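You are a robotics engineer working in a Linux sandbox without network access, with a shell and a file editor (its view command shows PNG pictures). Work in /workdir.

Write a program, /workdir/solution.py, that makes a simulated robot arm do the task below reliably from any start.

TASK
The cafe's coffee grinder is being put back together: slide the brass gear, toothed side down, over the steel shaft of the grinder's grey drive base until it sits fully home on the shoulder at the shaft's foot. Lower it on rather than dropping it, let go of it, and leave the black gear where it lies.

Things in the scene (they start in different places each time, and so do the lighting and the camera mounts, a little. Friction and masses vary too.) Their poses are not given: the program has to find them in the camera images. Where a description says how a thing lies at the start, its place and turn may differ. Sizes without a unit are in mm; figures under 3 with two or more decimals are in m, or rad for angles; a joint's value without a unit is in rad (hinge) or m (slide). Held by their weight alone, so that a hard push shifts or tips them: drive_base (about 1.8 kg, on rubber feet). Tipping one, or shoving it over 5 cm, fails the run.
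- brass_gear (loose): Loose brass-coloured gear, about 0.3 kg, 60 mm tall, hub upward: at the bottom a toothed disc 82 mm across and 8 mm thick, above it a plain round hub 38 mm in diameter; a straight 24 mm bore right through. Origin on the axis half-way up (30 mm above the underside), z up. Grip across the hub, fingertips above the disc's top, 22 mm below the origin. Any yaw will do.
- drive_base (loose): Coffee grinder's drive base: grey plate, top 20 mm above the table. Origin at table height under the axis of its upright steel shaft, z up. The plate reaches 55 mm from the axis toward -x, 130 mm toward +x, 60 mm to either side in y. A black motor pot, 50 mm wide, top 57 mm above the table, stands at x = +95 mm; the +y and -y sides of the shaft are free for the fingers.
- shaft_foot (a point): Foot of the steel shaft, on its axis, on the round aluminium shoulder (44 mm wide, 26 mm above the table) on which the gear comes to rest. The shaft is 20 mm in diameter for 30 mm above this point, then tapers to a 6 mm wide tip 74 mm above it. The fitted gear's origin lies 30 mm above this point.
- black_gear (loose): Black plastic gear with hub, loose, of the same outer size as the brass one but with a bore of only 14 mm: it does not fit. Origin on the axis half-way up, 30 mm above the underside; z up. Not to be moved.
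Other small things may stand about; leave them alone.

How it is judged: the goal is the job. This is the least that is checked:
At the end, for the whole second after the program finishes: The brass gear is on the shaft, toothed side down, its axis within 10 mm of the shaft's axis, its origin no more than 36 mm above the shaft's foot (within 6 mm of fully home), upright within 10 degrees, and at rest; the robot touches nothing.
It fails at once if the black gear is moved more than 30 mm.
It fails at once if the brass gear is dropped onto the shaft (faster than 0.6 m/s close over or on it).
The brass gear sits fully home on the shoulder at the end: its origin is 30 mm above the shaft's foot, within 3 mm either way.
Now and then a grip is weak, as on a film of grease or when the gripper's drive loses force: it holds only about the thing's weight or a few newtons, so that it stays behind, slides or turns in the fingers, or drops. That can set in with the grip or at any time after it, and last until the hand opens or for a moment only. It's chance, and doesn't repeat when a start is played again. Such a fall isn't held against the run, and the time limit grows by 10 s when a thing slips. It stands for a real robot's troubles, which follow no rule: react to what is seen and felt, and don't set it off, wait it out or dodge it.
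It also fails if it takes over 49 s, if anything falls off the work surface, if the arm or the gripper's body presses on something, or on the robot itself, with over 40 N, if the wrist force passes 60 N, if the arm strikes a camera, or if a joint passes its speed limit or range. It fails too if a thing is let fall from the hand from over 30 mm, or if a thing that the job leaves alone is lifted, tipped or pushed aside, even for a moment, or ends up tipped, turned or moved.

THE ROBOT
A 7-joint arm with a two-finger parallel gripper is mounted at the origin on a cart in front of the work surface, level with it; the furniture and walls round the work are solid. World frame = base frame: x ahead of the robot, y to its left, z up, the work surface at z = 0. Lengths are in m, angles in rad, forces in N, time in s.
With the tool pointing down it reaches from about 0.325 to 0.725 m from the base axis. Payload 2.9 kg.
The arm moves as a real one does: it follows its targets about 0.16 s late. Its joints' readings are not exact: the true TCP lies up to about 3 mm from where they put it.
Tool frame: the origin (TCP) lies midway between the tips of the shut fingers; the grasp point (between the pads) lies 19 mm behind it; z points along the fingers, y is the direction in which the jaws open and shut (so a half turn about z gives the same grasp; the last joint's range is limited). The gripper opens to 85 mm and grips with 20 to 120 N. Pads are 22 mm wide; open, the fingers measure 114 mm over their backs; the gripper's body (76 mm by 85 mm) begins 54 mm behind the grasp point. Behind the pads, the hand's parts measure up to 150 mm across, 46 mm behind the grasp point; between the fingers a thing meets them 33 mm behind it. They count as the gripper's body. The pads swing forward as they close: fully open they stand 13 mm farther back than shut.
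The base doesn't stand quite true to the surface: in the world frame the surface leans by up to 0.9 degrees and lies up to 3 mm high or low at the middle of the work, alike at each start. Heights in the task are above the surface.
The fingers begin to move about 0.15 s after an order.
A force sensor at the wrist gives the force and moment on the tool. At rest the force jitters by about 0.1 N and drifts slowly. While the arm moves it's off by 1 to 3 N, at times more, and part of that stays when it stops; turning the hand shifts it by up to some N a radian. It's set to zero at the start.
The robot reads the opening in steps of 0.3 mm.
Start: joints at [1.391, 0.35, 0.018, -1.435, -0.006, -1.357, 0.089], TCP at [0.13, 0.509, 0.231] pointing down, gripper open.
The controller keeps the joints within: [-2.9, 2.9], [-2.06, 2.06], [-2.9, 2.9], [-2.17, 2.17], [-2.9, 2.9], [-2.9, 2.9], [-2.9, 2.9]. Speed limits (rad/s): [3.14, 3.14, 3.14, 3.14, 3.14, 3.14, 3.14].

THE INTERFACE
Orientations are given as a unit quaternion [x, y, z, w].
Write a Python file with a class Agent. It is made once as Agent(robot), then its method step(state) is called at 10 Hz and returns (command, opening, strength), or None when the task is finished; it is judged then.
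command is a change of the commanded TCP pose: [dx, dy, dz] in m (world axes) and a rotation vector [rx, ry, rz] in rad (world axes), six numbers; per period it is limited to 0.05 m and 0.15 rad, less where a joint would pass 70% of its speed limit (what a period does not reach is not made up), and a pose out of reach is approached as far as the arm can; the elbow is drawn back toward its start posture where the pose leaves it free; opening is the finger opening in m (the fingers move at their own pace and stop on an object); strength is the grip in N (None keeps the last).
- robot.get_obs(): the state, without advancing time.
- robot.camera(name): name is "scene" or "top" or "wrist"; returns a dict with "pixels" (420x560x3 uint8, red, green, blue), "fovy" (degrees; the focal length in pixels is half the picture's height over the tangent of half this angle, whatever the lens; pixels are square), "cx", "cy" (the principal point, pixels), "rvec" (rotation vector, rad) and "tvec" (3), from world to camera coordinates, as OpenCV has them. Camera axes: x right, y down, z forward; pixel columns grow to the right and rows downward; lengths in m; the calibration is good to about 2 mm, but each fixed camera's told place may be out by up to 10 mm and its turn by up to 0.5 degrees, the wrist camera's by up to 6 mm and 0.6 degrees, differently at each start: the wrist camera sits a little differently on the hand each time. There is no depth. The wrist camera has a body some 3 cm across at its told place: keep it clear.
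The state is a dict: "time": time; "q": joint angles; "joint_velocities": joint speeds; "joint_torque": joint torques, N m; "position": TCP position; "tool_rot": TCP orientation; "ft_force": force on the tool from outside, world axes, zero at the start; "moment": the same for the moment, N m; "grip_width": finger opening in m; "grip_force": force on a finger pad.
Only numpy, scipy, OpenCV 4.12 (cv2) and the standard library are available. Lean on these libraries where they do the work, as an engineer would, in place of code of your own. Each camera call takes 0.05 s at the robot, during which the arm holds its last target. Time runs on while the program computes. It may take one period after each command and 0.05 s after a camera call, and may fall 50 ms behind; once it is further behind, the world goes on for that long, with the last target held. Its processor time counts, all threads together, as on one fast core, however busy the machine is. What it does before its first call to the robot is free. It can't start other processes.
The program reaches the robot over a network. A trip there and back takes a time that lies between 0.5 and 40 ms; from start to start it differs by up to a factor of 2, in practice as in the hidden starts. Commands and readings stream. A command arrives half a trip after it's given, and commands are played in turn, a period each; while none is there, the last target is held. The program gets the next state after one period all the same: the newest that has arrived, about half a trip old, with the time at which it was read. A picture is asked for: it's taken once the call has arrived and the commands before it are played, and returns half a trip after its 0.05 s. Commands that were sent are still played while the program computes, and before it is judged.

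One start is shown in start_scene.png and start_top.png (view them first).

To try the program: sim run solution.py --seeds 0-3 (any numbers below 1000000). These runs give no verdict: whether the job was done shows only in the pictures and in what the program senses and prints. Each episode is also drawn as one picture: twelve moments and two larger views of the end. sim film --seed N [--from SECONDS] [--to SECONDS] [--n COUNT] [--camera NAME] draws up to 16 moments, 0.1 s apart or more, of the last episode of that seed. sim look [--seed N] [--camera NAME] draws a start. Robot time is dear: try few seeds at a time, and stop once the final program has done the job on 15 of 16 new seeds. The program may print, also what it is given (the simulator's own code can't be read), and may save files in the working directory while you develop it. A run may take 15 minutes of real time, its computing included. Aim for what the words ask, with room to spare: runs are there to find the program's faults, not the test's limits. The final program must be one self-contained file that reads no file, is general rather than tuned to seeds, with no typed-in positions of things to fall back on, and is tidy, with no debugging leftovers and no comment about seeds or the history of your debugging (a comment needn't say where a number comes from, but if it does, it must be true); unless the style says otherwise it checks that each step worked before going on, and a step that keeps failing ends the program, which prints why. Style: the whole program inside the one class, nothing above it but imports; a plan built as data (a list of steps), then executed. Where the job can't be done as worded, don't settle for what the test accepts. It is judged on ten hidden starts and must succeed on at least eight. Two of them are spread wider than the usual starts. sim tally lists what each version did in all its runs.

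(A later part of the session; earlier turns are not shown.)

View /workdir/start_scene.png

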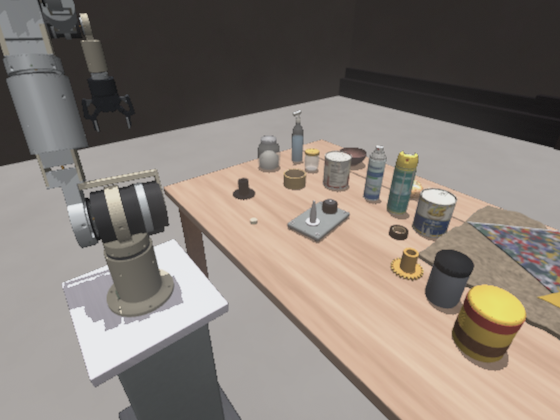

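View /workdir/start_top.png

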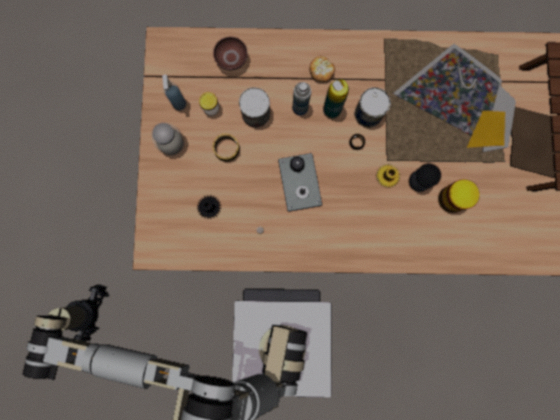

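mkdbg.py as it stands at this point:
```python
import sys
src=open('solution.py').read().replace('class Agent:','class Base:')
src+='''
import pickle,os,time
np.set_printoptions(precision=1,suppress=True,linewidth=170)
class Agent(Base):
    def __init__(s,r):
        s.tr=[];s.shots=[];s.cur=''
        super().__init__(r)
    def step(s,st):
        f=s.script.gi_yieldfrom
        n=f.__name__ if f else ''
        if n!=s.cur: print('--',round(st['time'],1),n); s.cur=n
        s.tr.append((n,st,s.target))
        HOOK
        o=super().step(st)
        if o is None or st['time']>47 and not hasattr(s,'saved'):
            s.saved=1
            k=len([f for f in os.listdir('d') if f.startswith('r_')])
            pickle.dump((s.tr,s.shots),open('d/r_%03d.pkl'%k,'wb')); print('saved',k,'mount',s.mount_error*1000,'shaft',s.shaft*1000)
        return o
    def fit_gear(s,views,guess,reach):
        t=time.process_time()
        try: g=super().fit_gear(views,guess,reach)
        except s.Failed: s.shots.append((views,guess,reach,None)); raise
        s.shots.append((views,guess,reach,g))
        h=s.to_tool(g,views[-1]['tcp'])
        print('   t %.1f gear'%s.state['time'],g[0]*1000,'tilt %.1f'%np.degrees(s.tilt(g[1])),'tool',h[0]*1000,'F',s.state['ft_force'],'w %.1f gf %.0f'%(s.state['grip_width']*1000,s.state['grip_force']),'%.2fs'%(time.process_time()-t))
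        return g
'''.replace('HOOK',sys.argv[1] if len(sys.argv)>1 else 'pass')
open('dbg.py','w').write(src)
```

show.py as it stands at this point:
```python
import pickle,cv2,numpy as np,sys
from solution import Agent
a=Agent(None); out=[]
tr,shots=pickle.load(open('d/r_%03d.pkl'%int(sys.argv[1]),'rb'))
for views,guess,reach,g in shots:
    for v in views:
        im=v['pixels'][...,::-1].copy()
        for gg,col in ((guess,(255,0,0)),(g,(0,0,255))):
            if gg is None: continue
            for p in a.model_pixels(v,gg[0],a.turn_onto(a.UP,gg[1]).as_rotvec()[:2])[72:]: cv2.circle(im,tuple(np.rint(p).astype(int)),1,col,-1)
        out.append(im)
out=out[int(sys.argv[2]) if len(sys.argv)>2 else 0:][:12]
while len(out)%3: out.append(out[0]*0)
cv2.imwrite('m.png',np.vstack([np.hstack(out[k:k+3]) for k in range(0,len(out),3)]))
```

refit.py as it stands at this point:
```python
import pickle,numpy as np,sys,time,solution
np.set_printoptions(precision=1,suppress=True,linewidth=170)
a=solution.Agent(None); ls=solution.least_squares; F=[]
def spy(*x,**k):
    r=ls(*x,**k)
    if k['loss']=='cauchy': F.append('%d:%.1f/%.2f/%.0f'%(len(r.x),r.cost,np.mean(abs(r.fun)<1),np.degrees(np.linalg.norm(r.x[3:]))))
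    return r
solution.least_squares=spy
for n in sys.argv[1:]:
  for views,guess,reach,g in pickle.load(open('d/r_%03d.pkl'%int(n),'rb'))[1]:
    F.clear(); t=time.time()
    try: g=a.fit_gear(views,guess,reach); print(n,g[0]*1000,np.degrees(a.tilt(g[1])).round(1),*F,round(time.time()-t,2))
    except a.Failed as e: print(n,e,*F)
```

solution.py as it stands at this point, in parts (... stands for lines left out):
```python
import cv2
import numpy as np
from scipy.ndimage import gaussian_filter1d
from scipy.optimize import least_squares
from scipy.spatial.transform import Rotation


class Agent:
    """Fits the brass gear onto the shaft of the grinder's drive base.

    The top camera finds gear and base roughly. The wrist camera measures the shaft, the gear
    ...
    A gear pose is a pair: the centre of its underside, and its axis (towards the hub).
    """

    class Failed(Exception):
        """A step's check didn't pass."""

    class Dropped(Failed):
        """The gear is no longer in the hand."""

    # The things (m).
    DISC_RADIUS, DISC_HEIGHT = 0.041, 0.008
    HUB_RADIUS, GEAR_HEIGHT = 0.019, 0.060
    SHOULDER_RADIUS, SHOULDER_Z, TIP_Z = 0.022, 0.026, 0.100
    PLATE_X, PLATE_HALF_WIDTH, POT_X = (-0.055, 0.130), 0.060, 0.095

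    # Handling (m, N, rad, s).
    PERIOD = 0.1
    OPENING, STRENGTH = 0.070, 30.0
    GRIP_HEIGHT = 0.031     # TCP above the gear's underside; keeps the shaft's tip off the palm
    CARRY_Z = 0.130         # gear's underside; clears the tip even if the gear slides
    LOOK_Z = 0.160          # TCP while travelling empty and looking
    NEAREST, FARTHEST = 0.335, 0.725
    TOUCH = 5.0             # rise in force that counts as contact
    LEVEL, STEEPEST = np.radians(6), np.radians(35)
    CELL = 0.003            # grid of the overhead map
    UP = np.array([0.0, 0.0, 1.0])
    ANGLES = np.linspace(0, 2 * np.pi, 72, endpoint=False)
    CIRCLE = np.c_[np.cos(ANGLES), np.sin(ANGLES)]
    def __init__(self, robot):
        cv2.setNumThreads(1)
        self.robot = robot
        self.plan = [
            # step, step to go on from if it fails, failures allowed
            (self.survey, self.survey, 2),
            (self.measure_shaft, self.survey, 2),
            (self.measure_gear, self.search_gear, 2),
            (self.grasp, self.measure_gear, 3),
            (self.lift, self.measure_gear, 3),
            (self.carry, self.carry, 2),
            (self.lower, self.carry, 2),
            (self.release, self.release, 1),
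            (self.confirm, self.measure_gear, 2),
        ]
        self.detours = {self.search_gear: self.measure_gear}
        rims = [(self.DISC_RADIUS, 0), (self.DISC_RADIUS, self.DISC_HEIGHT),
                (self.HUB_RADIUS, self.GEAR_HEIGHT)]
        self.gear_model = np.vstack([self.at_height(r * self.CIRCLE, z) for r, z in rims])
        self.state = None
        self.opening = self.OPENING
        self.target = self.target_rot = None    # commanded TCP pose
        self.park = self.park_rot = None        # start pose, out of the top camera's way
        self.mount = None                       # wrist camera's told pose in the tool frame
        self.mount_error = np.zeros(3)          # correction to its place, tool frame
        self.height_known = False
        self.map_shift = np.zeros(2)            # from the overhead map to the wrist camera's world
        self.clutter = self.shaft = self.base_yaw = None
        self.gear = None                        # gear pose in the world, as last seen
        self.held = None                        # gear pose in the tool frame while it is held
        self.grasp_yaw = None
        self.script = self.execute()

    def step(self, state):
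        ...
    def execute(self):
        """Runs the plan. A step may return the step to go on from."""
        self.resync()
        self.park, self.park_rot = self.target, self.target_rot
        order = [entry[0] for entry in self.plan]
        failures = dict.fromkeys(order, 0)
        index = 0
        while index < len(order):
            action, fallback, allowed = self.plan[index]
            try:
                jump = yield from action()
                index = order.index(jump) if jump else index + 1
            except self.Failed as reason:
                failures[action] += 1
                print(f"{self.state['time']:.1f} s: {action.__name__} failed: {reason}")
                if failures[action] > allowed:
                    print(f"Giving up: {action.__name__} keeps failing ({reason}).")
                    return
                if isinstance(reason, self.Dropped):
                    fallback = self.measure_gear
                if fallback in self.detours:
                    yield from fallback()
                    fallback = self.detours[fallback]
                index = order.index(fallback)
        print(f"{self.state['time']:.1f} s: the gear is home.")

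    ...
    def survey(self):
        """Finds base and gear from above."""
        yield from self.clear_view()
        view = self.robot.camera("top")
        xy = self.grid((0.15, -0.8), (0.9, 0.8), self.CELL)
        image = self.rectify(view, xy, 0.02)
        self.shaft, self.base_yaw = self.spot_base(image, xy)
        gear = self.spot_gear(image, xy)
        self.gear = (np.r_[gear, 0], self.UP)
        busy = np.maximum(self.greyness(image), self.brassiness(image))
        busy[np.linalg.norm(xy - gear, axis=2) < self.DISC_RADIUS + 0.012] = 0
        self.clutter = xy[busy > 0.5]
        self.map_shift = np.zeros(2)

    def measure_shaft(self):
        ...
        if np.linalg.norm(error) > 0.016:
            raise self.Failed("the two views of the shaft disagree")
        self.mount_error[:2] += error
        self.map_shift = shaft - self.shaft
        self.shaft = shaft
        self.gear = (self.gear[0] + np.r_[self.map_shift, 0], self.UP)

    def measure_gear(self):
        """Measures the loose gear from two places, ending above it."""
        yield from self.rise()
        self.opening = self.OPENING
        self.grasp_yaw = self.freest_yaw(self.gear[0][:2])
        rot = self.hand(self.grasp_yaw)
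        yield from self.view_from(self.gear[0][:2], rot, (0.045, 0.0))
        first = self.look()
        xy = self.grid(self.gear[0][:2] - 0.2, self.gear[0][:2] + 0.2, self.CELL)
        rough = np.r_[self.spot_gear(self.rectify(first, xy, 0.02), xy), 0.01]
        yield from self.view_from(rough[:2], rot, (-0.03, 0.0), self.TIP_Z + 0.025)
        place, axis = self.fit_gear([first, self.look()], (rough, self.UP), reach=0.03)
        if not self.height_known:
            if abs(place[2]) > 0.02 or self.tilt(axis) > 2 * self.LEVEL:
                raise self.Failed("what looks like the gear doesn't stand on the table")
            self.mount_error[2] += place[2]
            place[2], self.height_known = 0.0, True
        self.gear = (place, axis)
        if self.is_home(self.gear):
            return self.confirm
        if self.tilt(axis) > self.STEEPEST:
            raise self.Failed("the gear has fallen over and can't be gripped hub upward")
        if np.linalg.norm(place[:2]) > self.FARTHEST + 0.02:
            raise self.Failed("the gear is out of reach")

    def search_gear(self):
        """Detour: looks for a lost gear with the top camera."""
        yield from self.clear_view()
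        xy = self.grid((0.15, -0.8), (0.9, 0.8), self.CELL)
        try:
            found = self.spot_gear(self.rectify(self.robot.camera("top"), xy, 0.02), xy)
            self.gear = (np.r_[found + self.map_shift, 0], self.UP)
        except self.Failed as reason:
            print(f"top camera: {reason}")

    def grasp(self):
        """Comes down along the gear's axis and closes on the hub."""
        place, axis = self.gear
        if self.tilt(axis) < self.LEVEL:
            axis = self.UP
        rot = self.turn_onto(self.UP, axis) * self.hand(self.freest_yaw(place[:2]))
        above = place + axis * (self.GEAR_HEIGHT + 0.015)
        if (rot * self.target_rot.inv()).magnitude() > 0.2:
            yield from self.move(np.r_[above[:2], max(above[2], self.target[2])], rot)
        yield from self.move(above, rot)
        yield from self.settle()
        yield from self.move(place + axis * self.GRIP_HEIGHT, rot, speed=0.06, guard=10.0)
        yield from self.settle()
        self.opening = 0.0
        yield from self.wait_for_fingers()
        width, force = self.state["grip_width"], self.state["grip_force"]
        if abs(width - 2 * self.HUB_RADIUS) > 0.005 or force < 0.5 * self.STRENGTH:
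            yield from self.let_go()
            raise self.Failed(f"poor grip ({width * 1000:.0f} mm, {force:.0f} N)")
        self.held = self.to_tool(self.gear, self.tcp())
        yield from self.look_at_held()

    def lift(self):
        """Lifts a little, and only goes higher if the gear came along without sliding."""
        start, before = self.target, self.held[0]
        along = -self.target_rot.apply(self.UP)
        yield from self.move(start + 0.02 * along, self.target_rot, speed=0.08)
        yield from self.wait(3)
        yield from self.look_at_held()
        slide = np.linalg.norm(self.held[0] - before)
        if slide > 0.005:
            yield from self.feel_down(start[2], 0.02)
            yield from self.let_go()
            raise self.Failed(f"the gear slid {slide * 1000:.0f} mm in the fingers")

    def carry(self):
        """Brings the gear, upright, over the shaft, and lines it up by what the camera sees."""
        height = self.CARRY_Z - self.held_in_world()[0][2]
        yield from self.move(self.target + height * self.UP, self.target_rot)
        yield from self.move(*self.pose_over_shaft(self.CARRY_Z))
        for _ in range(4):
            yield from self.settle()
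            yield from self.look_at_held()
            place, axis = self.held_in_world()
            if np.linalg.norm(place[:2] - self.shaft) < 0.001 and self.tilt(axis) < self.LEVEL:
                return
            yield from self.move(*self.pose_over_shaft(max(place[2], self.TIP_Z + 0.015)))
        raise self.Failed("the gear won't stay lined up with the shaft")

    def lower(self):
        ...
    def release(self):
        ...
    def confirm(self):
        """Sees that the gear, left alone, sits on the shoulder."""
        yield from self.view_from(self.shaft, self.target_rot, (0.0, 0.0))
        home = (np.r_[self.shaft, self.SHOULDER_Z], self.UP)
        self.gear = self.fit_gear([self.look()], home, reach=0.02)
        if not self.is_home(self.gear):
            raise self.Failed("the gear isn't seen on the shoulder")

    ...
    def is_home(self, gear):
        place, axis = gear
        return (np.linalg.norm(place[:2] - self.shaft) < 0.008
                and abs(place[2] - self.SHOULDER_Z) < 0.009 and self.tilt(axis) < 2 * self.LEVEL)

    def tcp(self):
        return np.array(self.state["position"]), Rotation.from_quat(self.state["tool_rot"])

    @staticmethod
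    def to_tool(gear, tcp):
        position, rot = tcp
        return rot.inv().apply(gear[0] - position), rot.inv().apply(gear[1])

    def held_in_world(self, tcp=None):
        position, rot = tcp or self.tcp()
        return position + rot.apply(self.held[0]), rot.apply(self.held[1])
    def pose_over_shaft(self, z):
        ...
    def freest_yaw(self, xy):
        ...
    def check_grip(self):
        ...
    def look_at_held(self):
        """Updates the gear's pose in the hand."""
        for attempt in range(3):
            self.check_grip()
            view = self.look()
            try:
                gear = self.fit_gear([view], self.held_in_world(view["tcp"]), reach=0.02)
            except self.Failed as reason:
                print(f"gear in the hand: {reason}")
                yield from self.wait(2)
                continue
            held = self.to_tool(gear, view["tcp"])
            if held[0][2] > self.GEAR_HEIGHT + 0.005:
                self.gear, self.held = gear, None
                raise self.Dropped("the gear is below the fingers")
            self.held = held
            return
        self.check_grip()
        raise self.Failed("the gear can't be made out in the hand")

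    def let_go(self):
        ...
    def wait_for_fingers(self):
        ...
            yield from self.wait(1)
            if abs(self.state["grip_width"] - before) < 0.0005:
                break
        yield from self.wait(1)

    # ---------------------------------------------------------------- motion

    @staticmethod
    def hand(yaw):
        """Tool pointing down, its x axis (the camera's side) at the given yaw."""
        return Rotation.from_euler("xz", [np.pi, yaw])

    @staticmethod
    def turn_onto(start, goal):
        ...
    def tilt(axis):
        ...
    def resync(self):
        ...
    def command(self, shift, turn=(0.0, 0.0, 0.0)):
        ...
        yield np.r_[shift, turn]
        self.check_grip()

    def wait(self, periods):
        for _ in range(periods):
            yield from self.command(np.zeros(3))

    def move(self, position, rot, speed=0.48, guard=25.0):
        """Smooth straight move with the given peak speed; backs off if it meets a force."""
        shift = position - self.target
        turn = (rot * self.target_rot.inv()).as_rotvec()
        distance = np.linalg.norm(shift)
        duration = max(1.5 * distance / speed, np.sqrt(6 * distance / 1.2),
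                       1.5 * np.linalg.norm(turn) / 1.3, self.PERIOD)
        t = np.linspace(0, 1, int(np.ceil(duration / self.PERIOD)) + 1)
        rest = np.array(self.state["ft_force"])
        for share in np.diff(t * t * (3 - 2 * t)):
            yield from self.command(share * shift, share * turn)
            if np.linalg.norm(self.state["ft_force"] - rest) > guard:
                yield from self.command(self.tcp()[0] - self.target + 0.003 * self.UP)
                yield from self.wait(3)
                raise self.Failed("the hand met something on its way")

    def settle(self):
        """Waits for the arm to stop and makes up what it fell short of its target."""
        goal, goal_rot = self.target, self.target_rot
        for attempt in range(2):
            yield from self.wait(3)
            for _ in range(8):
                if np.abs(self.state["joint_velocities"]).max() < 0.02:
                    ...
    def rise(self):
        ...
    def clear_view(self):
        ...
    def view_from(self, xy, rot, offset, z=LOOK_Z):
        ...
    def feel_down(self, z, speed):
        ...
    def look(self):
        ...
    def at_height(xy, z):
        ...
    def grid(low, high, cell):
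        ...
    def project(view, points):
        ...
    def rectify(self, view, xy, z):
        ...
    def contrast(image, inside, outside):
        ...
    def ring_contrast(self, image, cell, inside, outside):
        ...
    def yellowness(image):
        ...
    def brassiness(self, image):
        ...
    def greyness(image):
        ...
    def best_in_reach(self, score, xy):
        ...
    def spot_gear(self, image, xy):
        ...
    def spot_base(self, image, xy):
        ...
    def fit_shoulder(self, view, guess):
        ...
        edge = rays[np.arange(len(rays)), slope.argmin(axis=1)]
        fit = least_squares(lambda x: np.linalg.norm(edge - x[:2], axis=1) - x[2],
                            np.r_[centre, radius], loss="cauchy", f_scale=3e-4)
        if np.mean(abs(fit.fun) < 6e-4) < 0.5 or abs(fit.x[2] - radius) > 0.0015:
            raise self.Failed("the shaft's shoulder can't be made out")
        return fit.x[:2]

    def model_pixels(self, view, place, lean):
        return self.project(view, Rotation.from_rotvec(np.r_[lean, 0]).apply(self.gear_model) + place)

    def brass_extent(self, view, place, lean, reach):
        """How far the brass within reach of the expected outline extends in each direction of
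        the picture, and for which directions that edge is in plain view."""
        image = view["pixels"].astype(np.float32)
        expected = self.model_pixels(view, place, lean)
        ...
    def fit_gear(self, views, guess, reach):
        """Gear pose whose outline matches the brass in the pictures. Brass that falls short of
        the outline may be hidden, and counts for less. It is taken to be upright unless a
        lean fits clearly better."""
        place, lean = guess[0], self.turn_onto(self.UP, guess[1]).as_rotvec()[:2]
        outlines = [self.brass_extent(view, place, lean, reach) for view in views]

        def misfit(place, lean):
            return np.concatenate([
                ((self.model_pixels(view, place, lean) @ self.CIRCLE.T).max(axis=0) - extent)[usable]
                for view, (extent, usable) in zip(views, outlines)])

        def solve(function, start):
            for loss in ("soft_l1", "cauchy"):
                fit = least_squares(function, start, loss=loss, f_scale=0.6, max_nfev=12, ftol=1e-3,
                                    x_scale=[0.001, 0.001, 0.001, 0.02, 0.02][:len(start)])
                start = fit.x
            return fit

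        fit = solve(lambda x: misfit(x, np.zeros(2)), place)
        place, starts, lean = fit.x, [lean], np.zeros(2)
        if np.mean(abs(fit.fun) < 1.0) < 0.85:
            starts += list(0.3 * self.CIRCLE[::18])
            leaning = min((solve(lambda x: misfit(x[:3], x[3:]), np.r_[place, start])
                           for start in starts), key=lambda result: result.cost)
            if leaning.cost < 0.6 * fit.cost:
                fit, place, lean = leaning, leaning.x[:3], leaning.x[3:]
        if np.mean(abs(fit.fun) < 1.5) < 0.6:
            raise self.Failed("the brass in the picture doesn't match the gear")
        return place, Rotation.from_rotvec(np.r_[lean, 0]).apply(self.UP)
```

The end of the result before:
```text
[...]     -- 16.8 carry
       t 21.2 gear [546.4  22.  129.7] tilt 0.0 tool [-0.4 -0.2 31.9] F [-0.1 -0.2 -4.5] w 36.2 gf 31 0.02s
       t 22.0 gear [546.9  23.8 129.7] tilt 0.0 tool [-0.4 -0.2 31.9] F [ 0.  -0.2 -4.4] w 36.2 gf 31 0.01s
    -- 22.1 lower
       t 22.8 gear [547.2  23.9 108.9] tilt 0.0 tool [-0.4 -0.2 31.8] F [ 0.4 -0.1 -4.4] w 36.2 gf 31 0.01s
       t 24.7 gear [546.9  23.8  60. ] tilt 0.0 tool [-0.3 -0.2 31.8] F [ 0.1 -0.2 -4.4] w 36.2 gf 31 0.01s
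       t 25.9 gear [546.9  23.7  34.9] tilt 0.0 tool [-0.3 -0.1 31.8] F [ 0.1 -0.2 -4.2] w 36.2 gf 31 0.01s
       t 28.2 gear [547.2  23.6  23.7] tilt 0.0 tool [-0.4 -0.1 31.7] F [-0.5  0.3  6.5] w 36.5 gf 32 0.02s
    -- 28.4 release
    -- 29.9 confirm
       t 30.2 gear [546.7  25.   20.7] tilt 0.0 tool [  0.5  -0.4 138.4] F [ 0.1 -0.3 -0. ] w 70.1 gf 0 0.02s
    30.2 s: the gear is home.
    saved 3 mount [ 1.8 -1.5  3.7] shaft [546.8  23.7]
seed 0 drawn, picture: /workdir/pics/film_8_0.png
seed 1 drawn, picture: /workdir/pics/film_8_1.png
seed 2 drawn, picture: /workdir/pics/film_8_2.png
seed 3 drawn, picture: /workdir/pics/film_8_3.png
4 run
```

```bash
cd /workdir; python3 - <<'E'
s=open('solution.py').read()
s=s.replace("and abs(place[2] - self.SHOULDER_Z) < 0.009 and","and place[2] < self.SHOULDER_Z + 0.009 and")
open('solution.py','w').write(s)
E
cat > ends.py <<'E'
import cv2,numpy as np,sys
I=[cv2.resize(cv2.imread(f)[675:],None,fx=.6,fy=.6,interpolation=cv2.INTER_AREA) for f in sys.argv[1:]]
if len(I)%2: I.append(I[0]*0)
cv2.imwrite('m.png',np.vstack([np.hstack(I[k:k+2]) for k in range(0,len(I),2)]))
E
python3 ends.py pics/film_8_*.png
cat > mkdrop.sh <<'E'
# development-only fault injection: open the fingers briefly once, $1 m short of the shaft
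python3 mkdbg.py "if n=='carry' and not hasattr(s,'k') and np.linalg.norm(st['position'][:2]-s.shaft)<$1: s.k=0; print('INJECT',st['time'])
        if hasattr(s,'k'):
            s.k+=1
            if s.k==1: s.opening=0.046
            if s.k==4 and s.held is not None: s.opening=0.0"
E
bash mkdrop.sh 0.25; sim run dbg.py --seeds 26; bash mkdrop.sh 0.13; sim run dbg.py --seeds 8
```

View /workdir/m.png

```text
seed 26: ran (40.14 s, 0.46 s of it while the program computed)
  peaks (forces smoothed over 0.04 s; joint_speed as a share of its limit): {'wrist_N': 7.68, 'joint_speed': 0.53}
  printed:
    -- 0.6 measure_shaft
    -- 7.4 measure_gear
       t 11.1 gear [438.8 309.   -2.4] tilt 0.0 tool [-32.4   1.7 127.5] F [-0.   0.2 -0.2] w 70.1 gf 0 0.10s
    -- 11.3 grasp
       t 14.3 gear [438.6 308.1  -0.6] tilt 0.0 tool [-0.4  0.1 32.4] F [0.5 0.  4.7] w 37.4 gf 31 0.01s
    -- 14.5 lift
       t 15.1 gear [438.  308.7  17.8] tilt 0.0 tool [-0.3  0.  32.5] F [ 0.2 -0.3 -4.1] w 37.4 gf 31 0.01s
    -- 15.3 carry
    INJECT 16.8917
    17.6 s: carry failed: the gear slipped out of the fingers
    -- 17.7 measure_gear
       t 20.8 gear [533.   -9.9  17.1] tilt 18.6 tool [-27.7   7.7 107.8] F [-0.   0.  -0.4] w 70.1 gf 0 0.08s
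    -- 21.0 grasp
       t 26.9 gear [532.3 -10.   15.9] tilt 17.4 tool [-0.3  0.1 32.1] F [-0.4  0.5  0. ] w 37.7 gf 30 0.06s
    -- 27.1 lift
       t 27.7 gear [530.5  -4.5  34.3] tilt 17.3 tool [-0.3  0.1 32.1] F [ 0.   0.2 -3.8] w 37.7 gf 31 0.06s
    -- 27.9 carry
       t 31.4 gear [553.5 -88.9 130.6] tilt 0.0 tool [-0.2  0.1 33.1] F [-0.2 -0.3 -4.1] w 37.7 gf 31 0.02s
    -- 31.6 lower
       t 32.2 gear [554.1 -88.9 109.1] tilt 0.0 tool [-0.2  0.  32.9] F [-0.  -0.1 -4.2] w 37.7 gf 31 0.02s
       t 34.1 gear [553.  -89.   59.6] tilt 0.0 tool [-0.3  0.1 33.1] F [-0.2 -0.1 -4.1] w 37.7 gf 31 0.01s
       t 35.3 gear [553.  -89.3  34.6] tilt 0.0 tool [-0.6  0.1 33.4] F [-2.  -0.9 -3.9] w 37.7 gf 31 0.01s
       t 36.7 gear [553.  -89.3  29.3] tilt 0.0 tool [-0.7  0.  33.2] F [-4.7 -1.3  4.8] w 37.7 gf 31 0.02s
    -- 36.9 release
    -- 38.4 confirm
       t 38.7 gear [552.5 -88.4  26.2] tilt 0.0 tool [ -0.2  -0.5 133. ] F [-0.1  0.1 -0.1] w 70.1 gf 0 0.02s
    38.7 s: the gear is home.
    saved 5 mount [ 6.9 -0.4 -2.4] shaft [553.2 -89.3]
seed 26 drawn, picture: /workdir/pics/film_9_26.png
1 run
seed 8: ran (34.13 s, 0.3 s of it while the program computed)
  peaks (forces smoothed over 0.04 s; joint_speed as a share of its limit): {'wrist_N': 6.21, 'joint_speed': 0.44}
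  printed:
    -- 0.5 measure_shaft
    -- 6.9 measure_gear
       t 9.3 gear [450.  224.4  -1.1] tilt 0.0 tool [-34.    1.8 126.1] F [-0.2  0.5 -0.1] w 70.1 gf 0 0.08s
    -- 9.5 grasp
       t 12.5 gear [448.5 225.1  -1.1] tilt 0.0 tool [-1.1 -1.3 33.2] F [0.1 0.8 5.6] w 37.7 gf 31 0.09s
    -- 12.7 lift
       t 13.3 gear [447.9 225.2  17.4] tilt 0.0 tool [-0.8 -1.3 33.1] F [ 0.1  0.5 -2.7] w 37.7 gf 30 0.01s
    -- 13.5 carry
    INJECT 14.7583
    15.5 s: carry failed: the gear slipped out of the fingers
    -- 15.6 measure_gear
    16.4 s: measure_gear failed: no brass gear in sight
    -- 16.5 search_gear
    -- 20.2 measure_gear
    23.3 s: measure_gear failed: the brass in the picture doesn't match the gear
    -- 23.5 search_gear
    -- 28.5 measure_gear
    32.7 s: measure_gear failed: the brass in the picture doesn't match the gear
    Giving up: measure_gear keeps failing (the brass in the picture doesn't match the gear).
    saved 6 mount [ 3.2 -0.9 -1.1] shaft [538.4  48.9]
seed 8 drawn, picture: /workdir/pics/film_10_8.png
1 run
```

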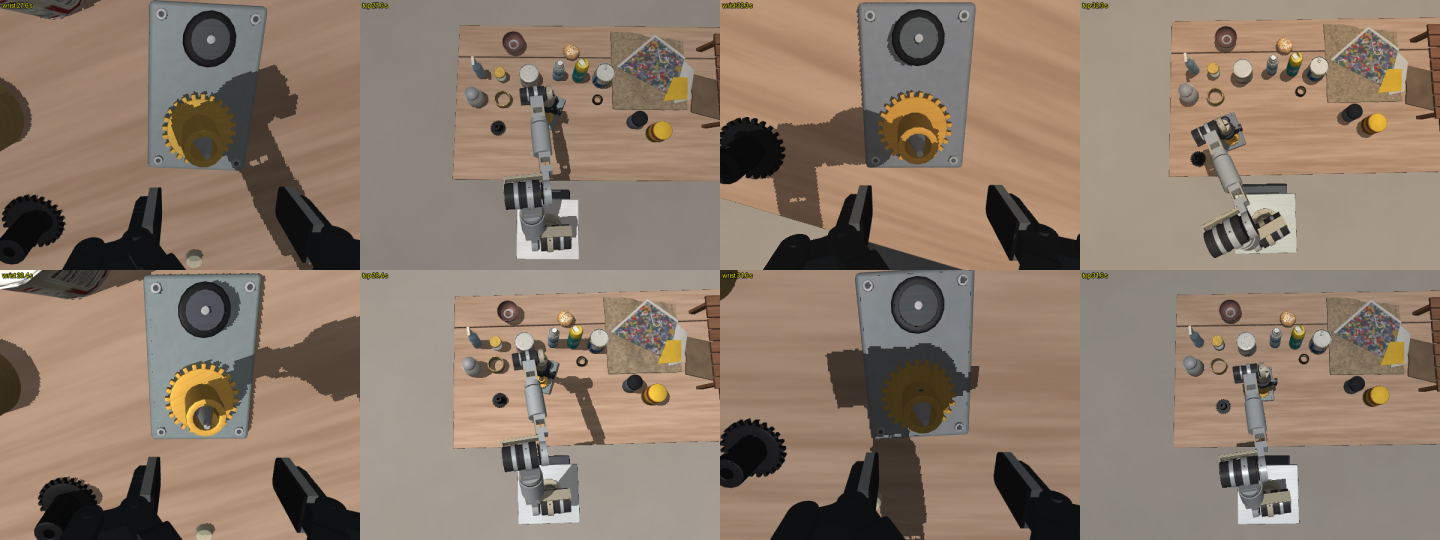

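```bash
cd /workdir; python3 show.py 6 4; sim film --seed 8 --from 14.7 --to 16.2 --n 16 --camera scene
```

View /workdir/m.png

View /workdir/pics/film_10_8.png

```text
picture: /workdir/pics/part_0_8.png
```

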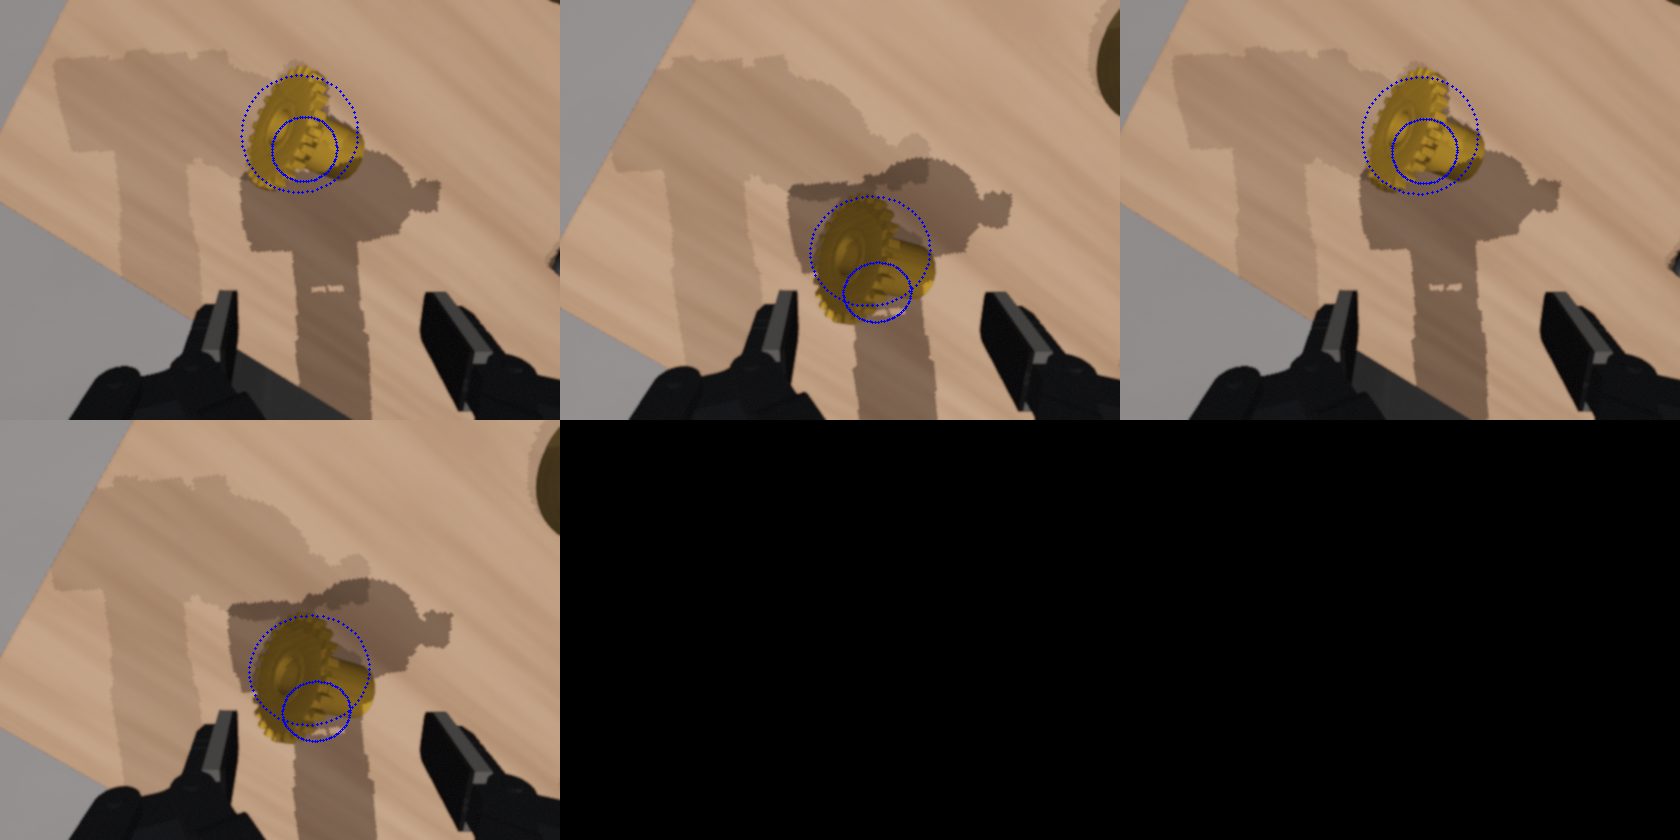

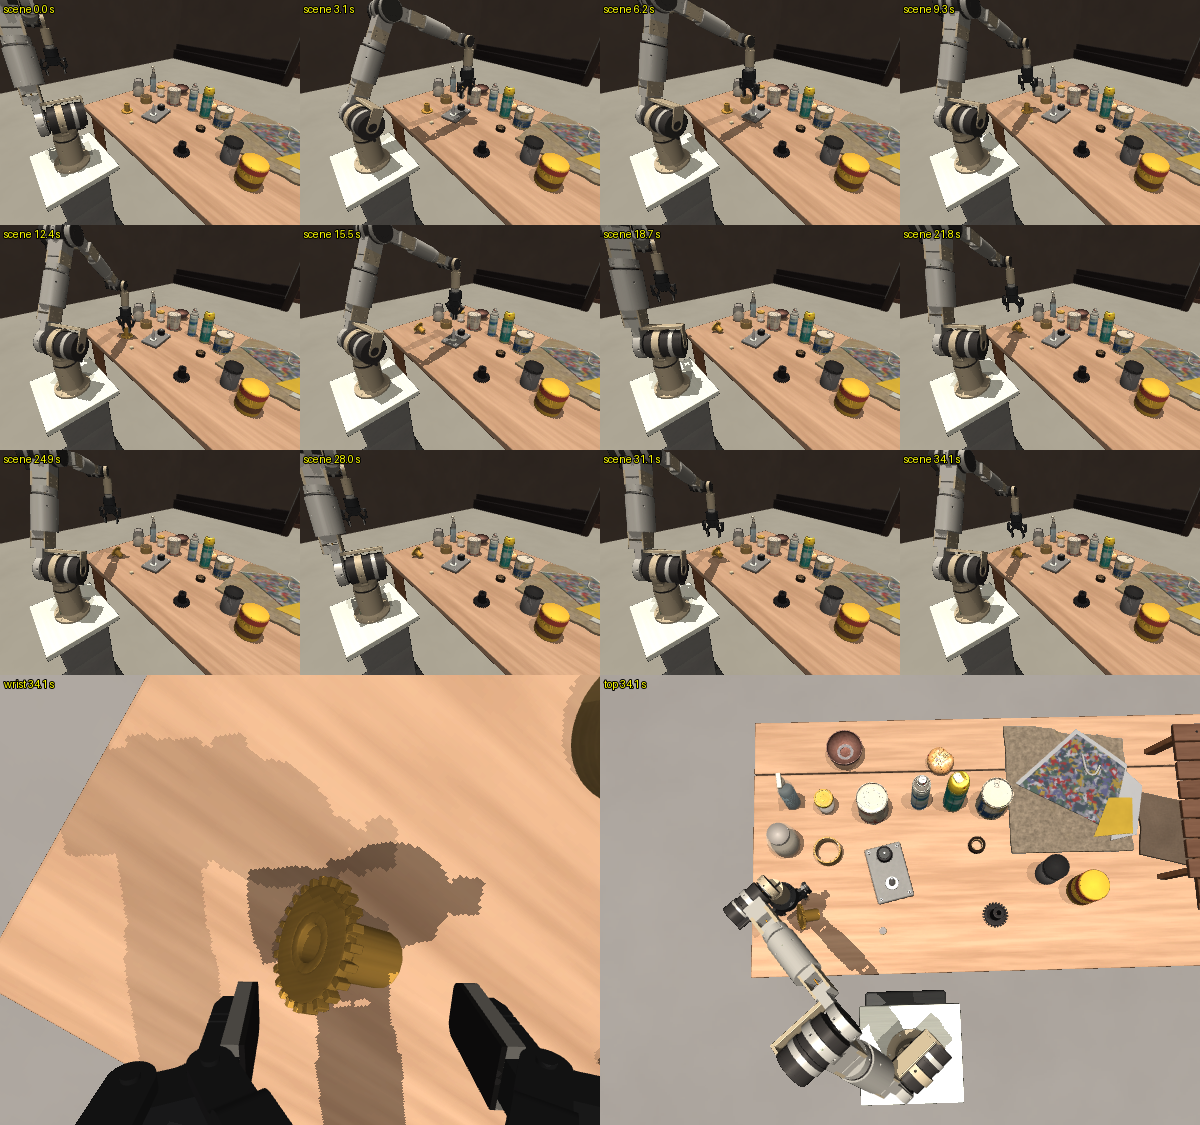

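```bash
cd /workdir; python3 - <<'E'
s=open('solution.py').read()
def rep(a,b):
    global s
    assert s.count(a)==1,(a,s.count(a)); s=s.replace(a,b)
rep('''        """The gear is no longer in the hand."""
''','''        """The gear is no longer in the hand."""

    class Hopeless(Failed):
        """Trying again won't help."""
''')
# plan
a=s.index("        self.plan = ["); b=s.index("        rims = ")
s=s[:a]+'''        self.plan = [
            # step, step to go on from if it fails, failures allowed
            (self.survey, self.survey, 2),
            (self.measure_shaft, self.survey, 2),
            (self.search_gear, self.search_gear, 1),
            (self.measure_gear, self.search_gear, 2),
            (self.grasp, self.measure_gear, 3),
            (self.lift, self.measure_gear, 3),
            (self.carry, self.carry, 2),
            (self.lower, self.carry, 2),
            (self.release, self.release, 1),
            (self.confirm, self.measure_gear, 2),
        ]
'''+s[b:]
rep("        self.grasp_yaw = None\n","        self.empty_force = 0.0                  # upward force reading with nothing in the hand\n")
rep("gear pose in the world, as last seen","gear pose as last seen; None if it is lost")
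a=s.index("                if failures[action] > allowed:"); b=s.index("        print(f\"{self.state['time']:.1f} s: the gear is home")
s=s[:a]+'''                if failures[action] > allowed or isinstance(reason, self.Hopeless):
                    print(f"Giving up at {action.__name__}: {reason}.")
                    return
                dropped = isinstance(reason, self.Dropped)
                index = order.index(self.measure_gear if dropped else fallback)
'''+s[b:]
a=s.index("    def measure_gear(self):"); b=s.index("        if not self.height_known:")
s=s[:a]+'''    def search_gear(self):
        """Finds the gear again with the top camera, if it has been lost."""
        if self.gear is None:
            yield from self.clear_view()
            image, xy = self.overhead_map()
            self.gear = (np.r_[self.spot_gear(image, xy) + self.map_shift, 0], self.UP)

    def measure_gear(self):
        """Frees the hand, then measures the loose gear from two places."""
        if self.held is not None:
            yield from self.feel_down(self.target[2] - self.held_in_world()[0][2] - 0.005, 0.02)
        if self.opening < self.OPENING:
            yield from self.let_go()
        guess, self.gear = self.gear[0][:2], None
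        yield from self.rise()
        rot = self.hand(self.freest_yaw(guess))
        yield from self.view_from(guess, rot, (0.045, 0.0))
        first = self.look()
        xy = self.grid(guess - 0.2, guess + 0.2, self.CELL)
        rough = np.r_[self.spot_gear(self.rectify(first, xy, 0.02), xy), 0.01]
        yield from self.view_from(rough[:2], rot, (-0.03, 0.0), self.TIP_Z + 0.025)
        place, axis = self.fit_gear([first, self.look()], (rough, self.UP), reach=0.03)
'''+s[b:]
a=s.index("    def search_gear(self):\n        \"\"\"Detour"); b=s.index("    def grasp(self):")
s=s[:a]+s[b:]
rep('''self.Failed("the gear has fallen over''','''self.Hopeless("the gear has fallen over''')
rep('''self.Failed("the gear is out of reach''','''self.Hopeless("the gear is out of reach''')
rep('''        view = self.robot.camera("top")
        xy = self.grid((0.15, -0.8), (0.9, 0.8), self.CELL)
        image = self.rectify(view, xy, 0.02)
''','''        image, xy = self.overhead_map()
''')
rep('''    @staticmethod
    def contrast(''','''    def overhead_map(self):
        """The top camera's picture laid out on a grid that covers the arm's reach."""
        xy = self.grid((0.15, -0.8), (0.9, 0.8), self.CELL)
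        return self.rectify(self.robot.camera("top"), xy, 0.02), xy

    @staticmethod
    def contrast(''')
rep('''        yield from self.settle()
        self.opening = 0.0
''','''        yield from self.settle()
        self.empty_force = self.state["ft_force"][2]
        self.opening = 0.0
''')
rep('''            yield from self.let_go()
            raise self.Failed(f"poor''','''            raise self.Failed(f"poor''')
rep('''            yield from self.feel_down(start[2], 0.02)
            yield from self.let_go()
''','')
rep('''        start, before = self.target, self.held[0]''','''        before = self.held[0]''')
rep("self.move(start + 0.02 * along","self.move(self.target + 0.02 * along")
rep('''        for _ in range(4):
            yield from self.settle()''','''        for tolerance in (0.001, 0.0015, 0.002, 0.003):
            yield from self.settle()''')
rep('''            if np.linalg.norm(place[:2] - self.shaft) < 0.001 and self.tilt(axis) < self.LEVEL:
''','''            offset = np.linalg.norm(place[:2] - self.shaft)
            if offset < tolerance and self.tilt(axis) < self.LEVEL:
''')
rep('''        """Updates the gear's pose in the hand."""
        for attempt in range(3):''','''        """Updates the gear's pose in the hand. If the pictures don't show it, the last pose
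        stands for as long as the gear's weight is felt."""
        for _ in range(2):''')
rep('''        self.check_grip()
        raise self.Failed("the gear can't be made out in the hand")
''','''        if self.state["ft_force"][2] > self.empty_force - 1.0:
            self.gear, self.held = self.held_in_world(), None
            raise self.Dropped("the gear is neither seen nor felt in the hand")
''')
a=s.index("    def move(self"); b=s.index("            if np.linalg.norm(self.state[\"ft_force\"] - rest) > guard")
s=s[:a]+'''    def move(self, position, rot, speed=0.48, guard=25.0):
        """Smooth move with the given peak speed, in an arc about the robot's base so that it
        stays within reach. Backs off if it meets a force above the guard."""
        start, goal = (np.array([np.hypot(p[0], p[1]), np.arctan2(p[1], p[0]), p[2]])
                       for p in (self.target, position))
        swing = Rotation.from_euler("z", [start[1], goal[1]])
        wrist = Slerp([0, 1], swing.inv() * Rotation.concatenate([self.target_rot, rot]))
        distance = np.linalg.norm(position - self.target)
        angle = (wrist(1) * wrist(0).inv()).magnitude() + 0.5 * abs(goal[1] - start[1])
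        duration = max(1.5 * distance / speed, np.sqrt(5 * distance), 1.15 * angle, self.PERIOD)
        t = np.linspace(0, 1, int(np.ceil(duration / self.PERIOD)) + 1)[1:]
        rest = np.array(self.state["ft_force"])
        for share in np.clip(t * t * (3 - 2 * t), 0, 1):
            radius, bearing, z = start + share * (goal - start)
            about_base = Rotation.from_euler("z", bearing)
            yield from self.command(about_base.apply([radius, 0, z]) - self.target,
                                    (about_base * wrist(share) * self.target_rot.inv()).as_rotvec())
'''+s[b:]
rep("import Rotation","import Rotation, Slerp")
rep('''        if np.mean(abs(fit.fun) < 1.5) < 0.6:
            raise self.Failed("the brass''','''        if np.mean(abs(fit.fun) < 1.5) < 0.6:
            raise self.Failed("the brass''')
a=s.index("        fit = solve(lambda x: misfit(x, np.zeros(2)), place)"); b=s.index("        if np.mean(abs(fit.fun) < 1.5) < 0.6:")
s=s[:a]+'''        fit = solve(lambda x: misfit(x, np.zeros(2)), place)
        around = self.CIRCLE[::18]
        leaning, lying = [lean, *0.3 * around], 2.0 * around
        place, lean, middle = fit.x, np.zeros(2), fit.x + 0.02 * self.UP
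        for starts, good_enough in ((leaning, 0.85), (lying, 0.5)):
            if np.mean(abs(fit.fun) < 1.0) >= good_enough:
                break
            trials = [solve(lambda x: misfit(x[:3], x[3:]),
                            np.r_[middle - 0.02 * self.axis_of(start), start]) for start in starts]
            best = min(trials, key=lambda trial: trial.cost)
            if best.cost < 0.6 * fit.cost:
                fit, place, lean = best, best.x[:3], best.x[3:]
'''+s[b:]
rep("return place, Rotation.from_rotvec(np.r_[lean, 0]).apply(self.UP)","return place, self.axis_of(lean)")
rep('''    def model_pixels(self, view, place, lean):
        return self.project(view, Rotation.from_rotvec(np.r_[lean, 0]).apply(self.gear_model) + place)
''','''    def axis_of(self, lean):
        """The gear's axis for a lean, which is a horizontal rotation vector."""
        return Rotation.from_rotvec(np.r_[lean, 0]).apply(self.UP)

    def model_pixels(self, view, place, lean):
        points = Rotation.from_rotvec(np.r_[lean, 0]).apply(self.gear_model) + place
        return self.project(view, points)
''')
rep('''        if not self.is_home(self.gear):
            raise self.Failed("the gear isn't''','''        if not self.is_home(self.gear):
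            raise self.Failed("the gear isn't''')
open('solution.py','w').write(s)
E
python3 refit.py 5 6 | cut -c1-200; python3 mkdbg.py;  sim run dbg.py --seeds 20-25 | grep -v -e '^    --' 
```

```text
5 [438.8 309.   -2.4] 0.0 3:22.3/0.74/0 5:20.5/0.74/1 5:20.5/0.74/1 5:20.5/0.74/1 5:20.5/0.74/1 5:20.5/0.74/1 0.1
5 [438.6 308.1  -0.6] 0.0 3:6.7/0.89/0 0.02
5 [438.  308.7  17.8] 0.0 3:7.5/0.88/0 0.02
5 [533.1  -9.9  17. ] 18.6 3:68.1/0.36/0 5:37.5/0.51/19 5:60.6/0.39/19 5:60.7/0.35/20 5:37.5/0.51/19 5:37.5/0.52/19 0.1
5 [532.3 -10.   15.9] 17.4 3:40.2/0.32/0 5:5.5/0.97/17 5:37.4/0.38/15 5:36.3/0.43/19 5:5.5/0.97/17 5:5.5/0.97/17 0.08
5 [530.5  -4.5  34.3] 17.3 3:40.2/0.35/0 5:9.7/0.82/14 5:37.8/0.39/14 5:36.7/0.40/19 5:5.7/0.93/17 5:5.4/0.94/17 0.07
5 [553.5 -88.9 130.6] 0.0 3:6.2/0.96/0 0.02
5 [554.1 -88.9 109.1] 0.0 3:4.5/0.97/0 0.01
5 [553.  -89.   59.6] 0.0 3:4.4/0.99/0 0.01
5 [553.  -89.3  34.6] 0.0 3:5.1/0.97/0 0.01
5 [553.  -89.3  29.3] 0.0 3:5.3/0.99/0 0.01
5 [552.5 -88.4  26.2] 0.0 3:2.7/0.99/0 0.01
6 [450.  224.4  -1.1] 0.0 3:23.7/0.75/0 5:21.1/0.73/2 5:21.1/0.73/2 5:40.3/0.58/21 5:40.7/0.52/23 5:21.1/0.73/2 0.08
6 [448.5 225.1  -1.1] 0.0 3:7.0/0.85/0 5:4.5/0.97/1 5:4.5/0.97/1 5:4.5/0.97/1 5:4.5/0.97/1 5:4.5/0.97/1 0.05
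6 [447.9 225.2  17.4] 0.0 3:5.3/0.94/0 0.01
6 [432.7 341.   38.7] 114.5 3:103.1/0.10/0 5:65.4/0.40/37 5:90.7/0.22/25 5:94.2/0.12/20 5:65.4/0.36/37 5:65.4/0.36/37 5:32.2/0.54/115 5:62.4/0.34/78 5:62.4/0.34/78 5:69.2/0.38/121 0.13
6 [432.7 340.9  38.7] 114.4 3:102.7/0.09/0 5:94.1/0.12/12 5:69.8/0.34/55 5:93.9/0.14/19 5:65.3/0.34/38 5:65.3/0.34/37 5:32.0/0.53/114 5:64.1/0.33/83 5:74.9/0.31/150 5:68.9/0.38/121 0.13
seed 20: ran (27.08 s, 0.54 s of it while the program computed)
  peaks (forces smoothed over 0.04 s; joint_speed as a share of its limit): {'wrist_N': 12.16, 'joint_speed': 0.4}
  printed:
       t 10.8 gear [431.2 327.7  -1.9] tilt 0.0 tool [-31.    1.7 127. ] F [0.  0.  0.1] w 70.1 gf 0 0.02s
       t 14.0 gear [431.4 327.3  -0.3] tilt 0.0 tool [ 0.2 -0.  32. ] F [0.8 0.  3.7] w 35.9 gf 31 0.01s
       t 14.8 gear [430.8 327.7  18.1] tilt 0.0 tool [ 0.3 -0.  32.1] F [ 0.   0.1 -3.2] w 35.9 gf 30 0.01s
       t 18.2 gear [420.4 -32.  129.2] tilt 0.0 tool [-0.4 -0.  32.7] F [ 0.4 -0.  -3.4] w 35.9 gf 30 0.02s
       t 19.0 gear [420.7 -32.  108.9] tilt 0.0 tool [-0.3  0.1 32.7] F [ 0.7  0.  -3.5] w 35.9 gf 30 0.01s
       t 20.9 gear [420.9 -32.3  60.4] tilt 0.0 tool [-0.1 -0.  32.5] F [ 0.4 -0.3 -3.5] w 35.9 gf 30 0.01s
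       t 22.1 gear [420.8 -32.   35. ] tilt 0.0 tool [-0.1 -0.1 32.5] F [ 0.5 -0.1 -3.4] w 35.9 gf 30 0.02s
       t 23.7 gear [421.7 -32.1  28.5] tilt 0.0 tool [ 0.1 -0.1 32.1] F [-2.3  0.1 10.8] w 35.9 gf 32 0.02s
       t 25.7 gear [421.  -30.8  25.2] tilt 0.0 tool [  0.4  -1.2 134.2] F [ 0.6 -0.1 -0.2] w 70.1 gf 0 0.02s
    25.7 s: the gear is home.
    saved 7 mount [ 2.4 -1.8 -1.9] shaft [421.2 -31.9]
seed 21: ran (27.8 s, 0.42 s of it while the program computed)
  peaks (forces smoothed over 0.04 s; joint_speed as a share of its limit): {'wrist_N': 10.15, 'joint_speed': 0.77}
  printed:
       t 11.5 gear [495.4 353.2  -2.1] tilt 0.0 tool [-31.7   0.2 127.1] F [ 0.3  0.2 -0. ] w 70.1 gf 0 0.08s
       t 14.7 gear [494.  352.9  -1. ] tilt 0.0 tool [-0.6 -0.7 32.2] F [ 0.6 -0.3  4.2] w 36.2 gf 32 0.07s
       t 15.5 gear [493.6 353.6  17.2] tilt 0.0 tool [-0.5 -0.7 32.2] F [ 0.1 -0.2 -3.1] w 36.2 gf 31 0.01s
       t 19.0 gear [534.2 -59.8 123.8] tilt 0.0 tool [-0.9 -0.7 37.9] F [ 0.1 -0.4 -3.2] w 35.6 gf 36 0.01s
       t 19.7 gear [534.4 -59.9 109.9] tilt 0.0 tool [-0.9 -0.7 37.8] F [ 0.3 -0.7 -3.4] w 35.6 gf 36 0.05s
       t 21.6 gear [534.1 -59.8  58.8] tilt 0.0 tool [-0.9 -0.7 37.9] F [ 0.1 -0.1 -3.2] w 35.6 gf 36 0.01s
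       t 22.8 gear [534.2 -59.8  34.5] tilt 0.0 tool [-0.9 -0.8 37.9] F [-0.  -0.2 -3.1] w 35.6 gf 36 0.01s
       t 24.4 gear [534.4 -60.   28.2] tilt 0.0 tool [-0.8 -0.8 37.7] F [-2.4  0.9  8.5] w 35.6 gf 37 0.02s
       t 26.4 gear [534.5 -59.6  26.4] tilt 0.0 tool [  0.2  -0.4 132.9] F [-0.  -0.4  0. ] w 70.1 gf 0 0.02s
    26.4 s: the gear is home.
    saved 8 mount [-0.9 -2.7 -2.1] shaft [534.5 -60. ]
seed 22: ran (29.12 s, 0.49 s of it while the program computed)
  peaks (forces smoothed over 0.04 s; joint_speed as a share of its limit): {'wrist_N': 12.18, 'joint_speed': 0.38}
  printed:
       t 11.6 gear [464.1 374.2  -6. ] tilt 0.0 tool [-31.9   3.4 130.7] F [-0.2 -0.  -0.1] w 70.1 gf 0 0.08s
       t 14.7 gear [462.9 373.1  -0.6] tilt 0.0 tool [-1.1  0.1 31.6] F [-0.1  0.1  3.5] w 36.5 gf 31 0.02s
       t 15.5 gear [462.5 373.4  17.8] tilt 0.0 tool [-1.   0.1 31.5] F [-0.5  0.  -2.3] w 36.5 gf 31 0.02s
       t 20.3 gear [585.4 -19.  131.7] tilt 0.0 tool [-1.4  0.2 31.9] F [-0.3  0.1 -2.5] w 36.5 gf 31 0.02s
       t 21.1 gear [585.6 -18.9 109.6] tilt 0.0 tool [-1.2  0.1 31.7] F [-0.1  0.2 -2.6] w 36.5 gf 31 0.02s
       t 23.1 gear [584.6 -19.1  58.5] tilt 0.0 tool [-1.3  0.2 31.8] F [-0.5 -0.  -2.6] w 36.5 gf 31 0.02s
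       t 24.3 gear [584.6 -19.2  34.1] tilt 0.0 tool [-1.6  0.1 31.9] F [-4.4 -1.2 -1.8] w 36.5 gf 31 0.01s
       t 25.7 gear [584.6 -19.2  29.1] tilt 0.0 tool [-1.6  0.  31.8] F [-9.1 -0.9  7.9] w 36.5 gf 31 0.01s
       t 27.7 gear [584.6 -18.7  26.5] tilt 0.0 tool [ -0.9  -0.  132.4] F [-0.1  0.1  0.1] w 70.1 gf 0 0.01s
    27.7 s: the gear is home.
    saved 9 mount [ 2.8 -2.3 -6. ] shaft [585.3 -18.8]
seed 23: ran (28.77 s, 0.34 s of it while the program computed)
  peaks (forces smoothed over 0.04 s; joint_speed as a share of its limit): {'wrist_N': 5.33, 'joint_speed': 0.68}
  printed:
       t 11.9 gear [ 592.3 -314.7    7.1] tilt 0.0 tool [-32.1  -2.  118.1] F [-0.3 -0.5  0.2] w 70.1 gf 0 0.08s
       t 15.2 gear [ 592.4 -311.9   -1. ] tilt 0.0 tool [-0.7 -1.5 31.4] F [-0.8 -0.5  1. ] w 35.9 gf 38 0.02s
       t 16.0 gear [ 592.4 -311.8   17.8] tilt 0.0 tool [-0.5 -1.5 31.4] F [-0.5 -0.3 -3.7] w 35.9 gf 37 0.02s
       t 19.2 gear [479.1 -62.9 130.2] tilt 0.0 tool [-0.3 -1.5 31.6] F [-0.3 -0.4 -3.3] w 35.9 gf 37 0.01s
       t 20.0 gear [480.4 -62.7 107.9] tilt 0.0 tool [-0.4 -1.5 31.7] F [-0.1 -0.4 -3.4] w 35.9 gf 37 0.08s
       t 21.9 gear [480.  -62.8  60.2] tilt 0.0 tool [-0.2 -1.4 31.6] F [-0.2 -0.5 -3.5] w 35.9 gf 37 0.02s
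       t 23.1 gear [480.1 -62.9  34.5] tilt 0.0 tool [-0.1 -1.4 31.6] F [-0.4 -0.4 -3.7] w 35.9 gf 37 0.01s
       t 25.3 gear [480.3 -62.9  23.3] tilt 0.0 tool [-0.8 -1.5 31.4] F [-0.3 -0.8  4.9] w 35.9 gf 39 0.02s
       t 27.4 gear [479.6 -62.3  20.8] tilt 0.0 tool [ -0.7  -0.2 137.9] F [-0.4 -0.4 -0.1] w 70.1 gf 0 0.02s
    27.4 s: the gear is home.
    saved 10 mount [ 3.7 -3.4  7.1] shaft [479.8 -62.6]
seed 24: ran (31.26 s, 0.47 s of it while the program computed)
  peaks (forces smoothed over 0.04 s; joint_speed as a share of its limit): {'wrist_N': 10.41, 'joint_speed': 0.39}
  printed:
       t 11.7 gear [ 567.3 -174.8   -1.8] tilt 0.0 tool [-32.1   1.2 125.1] F [0.1 0.3 0.2] w 70.1 gf 0 0.08s
       t 15.4 gear [ 565.8 -174.6   -1.1] tilt 0.0 tool [-0.7  0.1 30.5] F [-0.3  0.3  5.9] w 38.0 gf 31 0.08s
       t 16.2 gear [ 565.9 -174.2   17.2] tilt 0.0 tool [-0.6  0.2 30.5] F [-0.1 -0.1 -2.9] w 38.0 gf 30 0.05s
       t 19.2 gear [501.  -19.7 128.9] tilt 0.0 tool [-0.9  0.2 31. ] F [ 0.3  0.4 -2.7] w 38.0 gf 30 0.05s
       t 20.5 gear [504.  -21.1 129.5] tilt 0.0 tool [-0.8  0.1 30.7] F [ 0.1  0.2 -3. ] w 38.0 gf 30 0.06s
       t 21.8 gear [502.1 -20.5 129.2] tilt 0.0 tool [-0.9  0.2 30.9] F [ 0.   0.2 -3.2] w 38.0 gf 30 0.08s
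       t 22.5 gear [502.7 -20.5 108.9] tilt 0.0 tool [-0.8  0.2 30.8] F [ 0.1  0.3 -3.1] w 38.0 gf 30 0.05s
       t 24.5 gear [502.3 -20.4  60.2] tilt 0.0 tool [-0.9  0.1 30.8] F [ 0.1  0.4 -3. ] w 38.0 gf 30 0.05s
       t 25.7 gear [501.7 -20.7  34.7] tilt 0.0 tool [-1.   0.1 31. ] F [-0.8 -0.  -2.6] w 38.0 gf 30 0.05s
       t 27.9 gear [501.8 -20.7  23.6] tilt 0.0 tool [-1.2  0.3 31.1] F [-5.9 -0.2  7.7] w 38.0 gf 31 0.05s
       t 29.9 gear [501.9 -19.2  21.5] tilt 0.0 tool [  0.   -0.7 137.7] F [ 0.   0.6 -0.4] w 70.1 gf 0 0.01s
    29.9 s: the gear is home.
    saved 12 mount [-3.6  3.5 -1.8] shaft [502.5 -20.4]
seed 25: ran (29.95 s, 0.23 s of it while the program computed)
  peaks (forces smoothed over 0.04 s; joint_speed as a share of its limit): {'wrist_N': 11.0, 'joint_speed': 0.41}
  printed:
       t 11.6 gear [ 484.5 -247.7    2. ] tilt 0.0 tool [-33.3   1.7 121.6] F [-0.3  0.2  0.3] w 70.1 gf 0 0.03s
       t 15.5 gear [ 483.3 -247.5   -0.1] tilt 1.2 tool [-1.  -0.2 29.8] F [-0.7  0.2  6.1] w 36.8 gf 31 0.09s
       t 16.3 gear [ 482.7 -246.8   18.3] tilt 1.4 tool [-1.  -0.1 29.9] F [-0.2  0.2 -2.3] w 36.8 gf 31 0.06s
       t 19.3 gear [446.7 -81.8 129.3] tilt 0.0 tool [-1.3  0.1 30.3] F [-0.2  0.2 -1.8] w 36.8 gf 31 0.01s
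       t 20.6 gear [449.6 -81.4 129.4] tilt 0.0 tool [-1.3  0.1 30.2] F [-0.2  0.3 -2.2] w 36.8 gf 31 0.01s
       t 21.4 gear [449.9 -81.3 108.6] tilt 0.9 tool [-1.4 -0.1 30.4] F [-0.1  0.1 -2.4] w 36.8 gf 31 0.07s
       t 23.2 gear [448.7 -81.2  60.2] tilt 1.0 tool [-1.4 -0.2 30.7] F [-0.4 -0.2 -2.5] w 36.8 gf 31 0.05s
       t 24.4 gear [447.9 -82.   34.3] tilt 0.0 tool [-1.7  0.2 30.7] F [-5.1 -1.6 -1.1] w 36.8 gf 31 0.02s
       t 26.4 gear [448.  -82.1  24.5] tilt 0.0 tool [-1.5  0.2 30.6] F [-6.7 -0.3  7.4] w 36.8 gf 31 0.01s
       t 28.5 gear [448.5 -80.5  22.7] tilt 0.0 tool [  0.1  -1.1 137.1] F [-0.1  0.   0.1] w 70.1 gf 0 0.01s
    28.5 s: the gear is home.
    saved 11 mount [3.6 2.9 2. ] shaft [448.1 -81.5]
seed 20 drawn, picture: /workdir/pics/film_16_20.png
seed 21 drawn, picture: /workdir/pics/film_16_21.png
seed 22 drawn, picture: /workdir/pics/film_16_22.png
seed 23 drawn, picture: /workdir/pics/film_16_23.png
seed 24 drawn, picture: /workdir/pics/film_16_24.png
seed 25 drawn, picture: /workdir/pics/film_16_25.png
6 run
```

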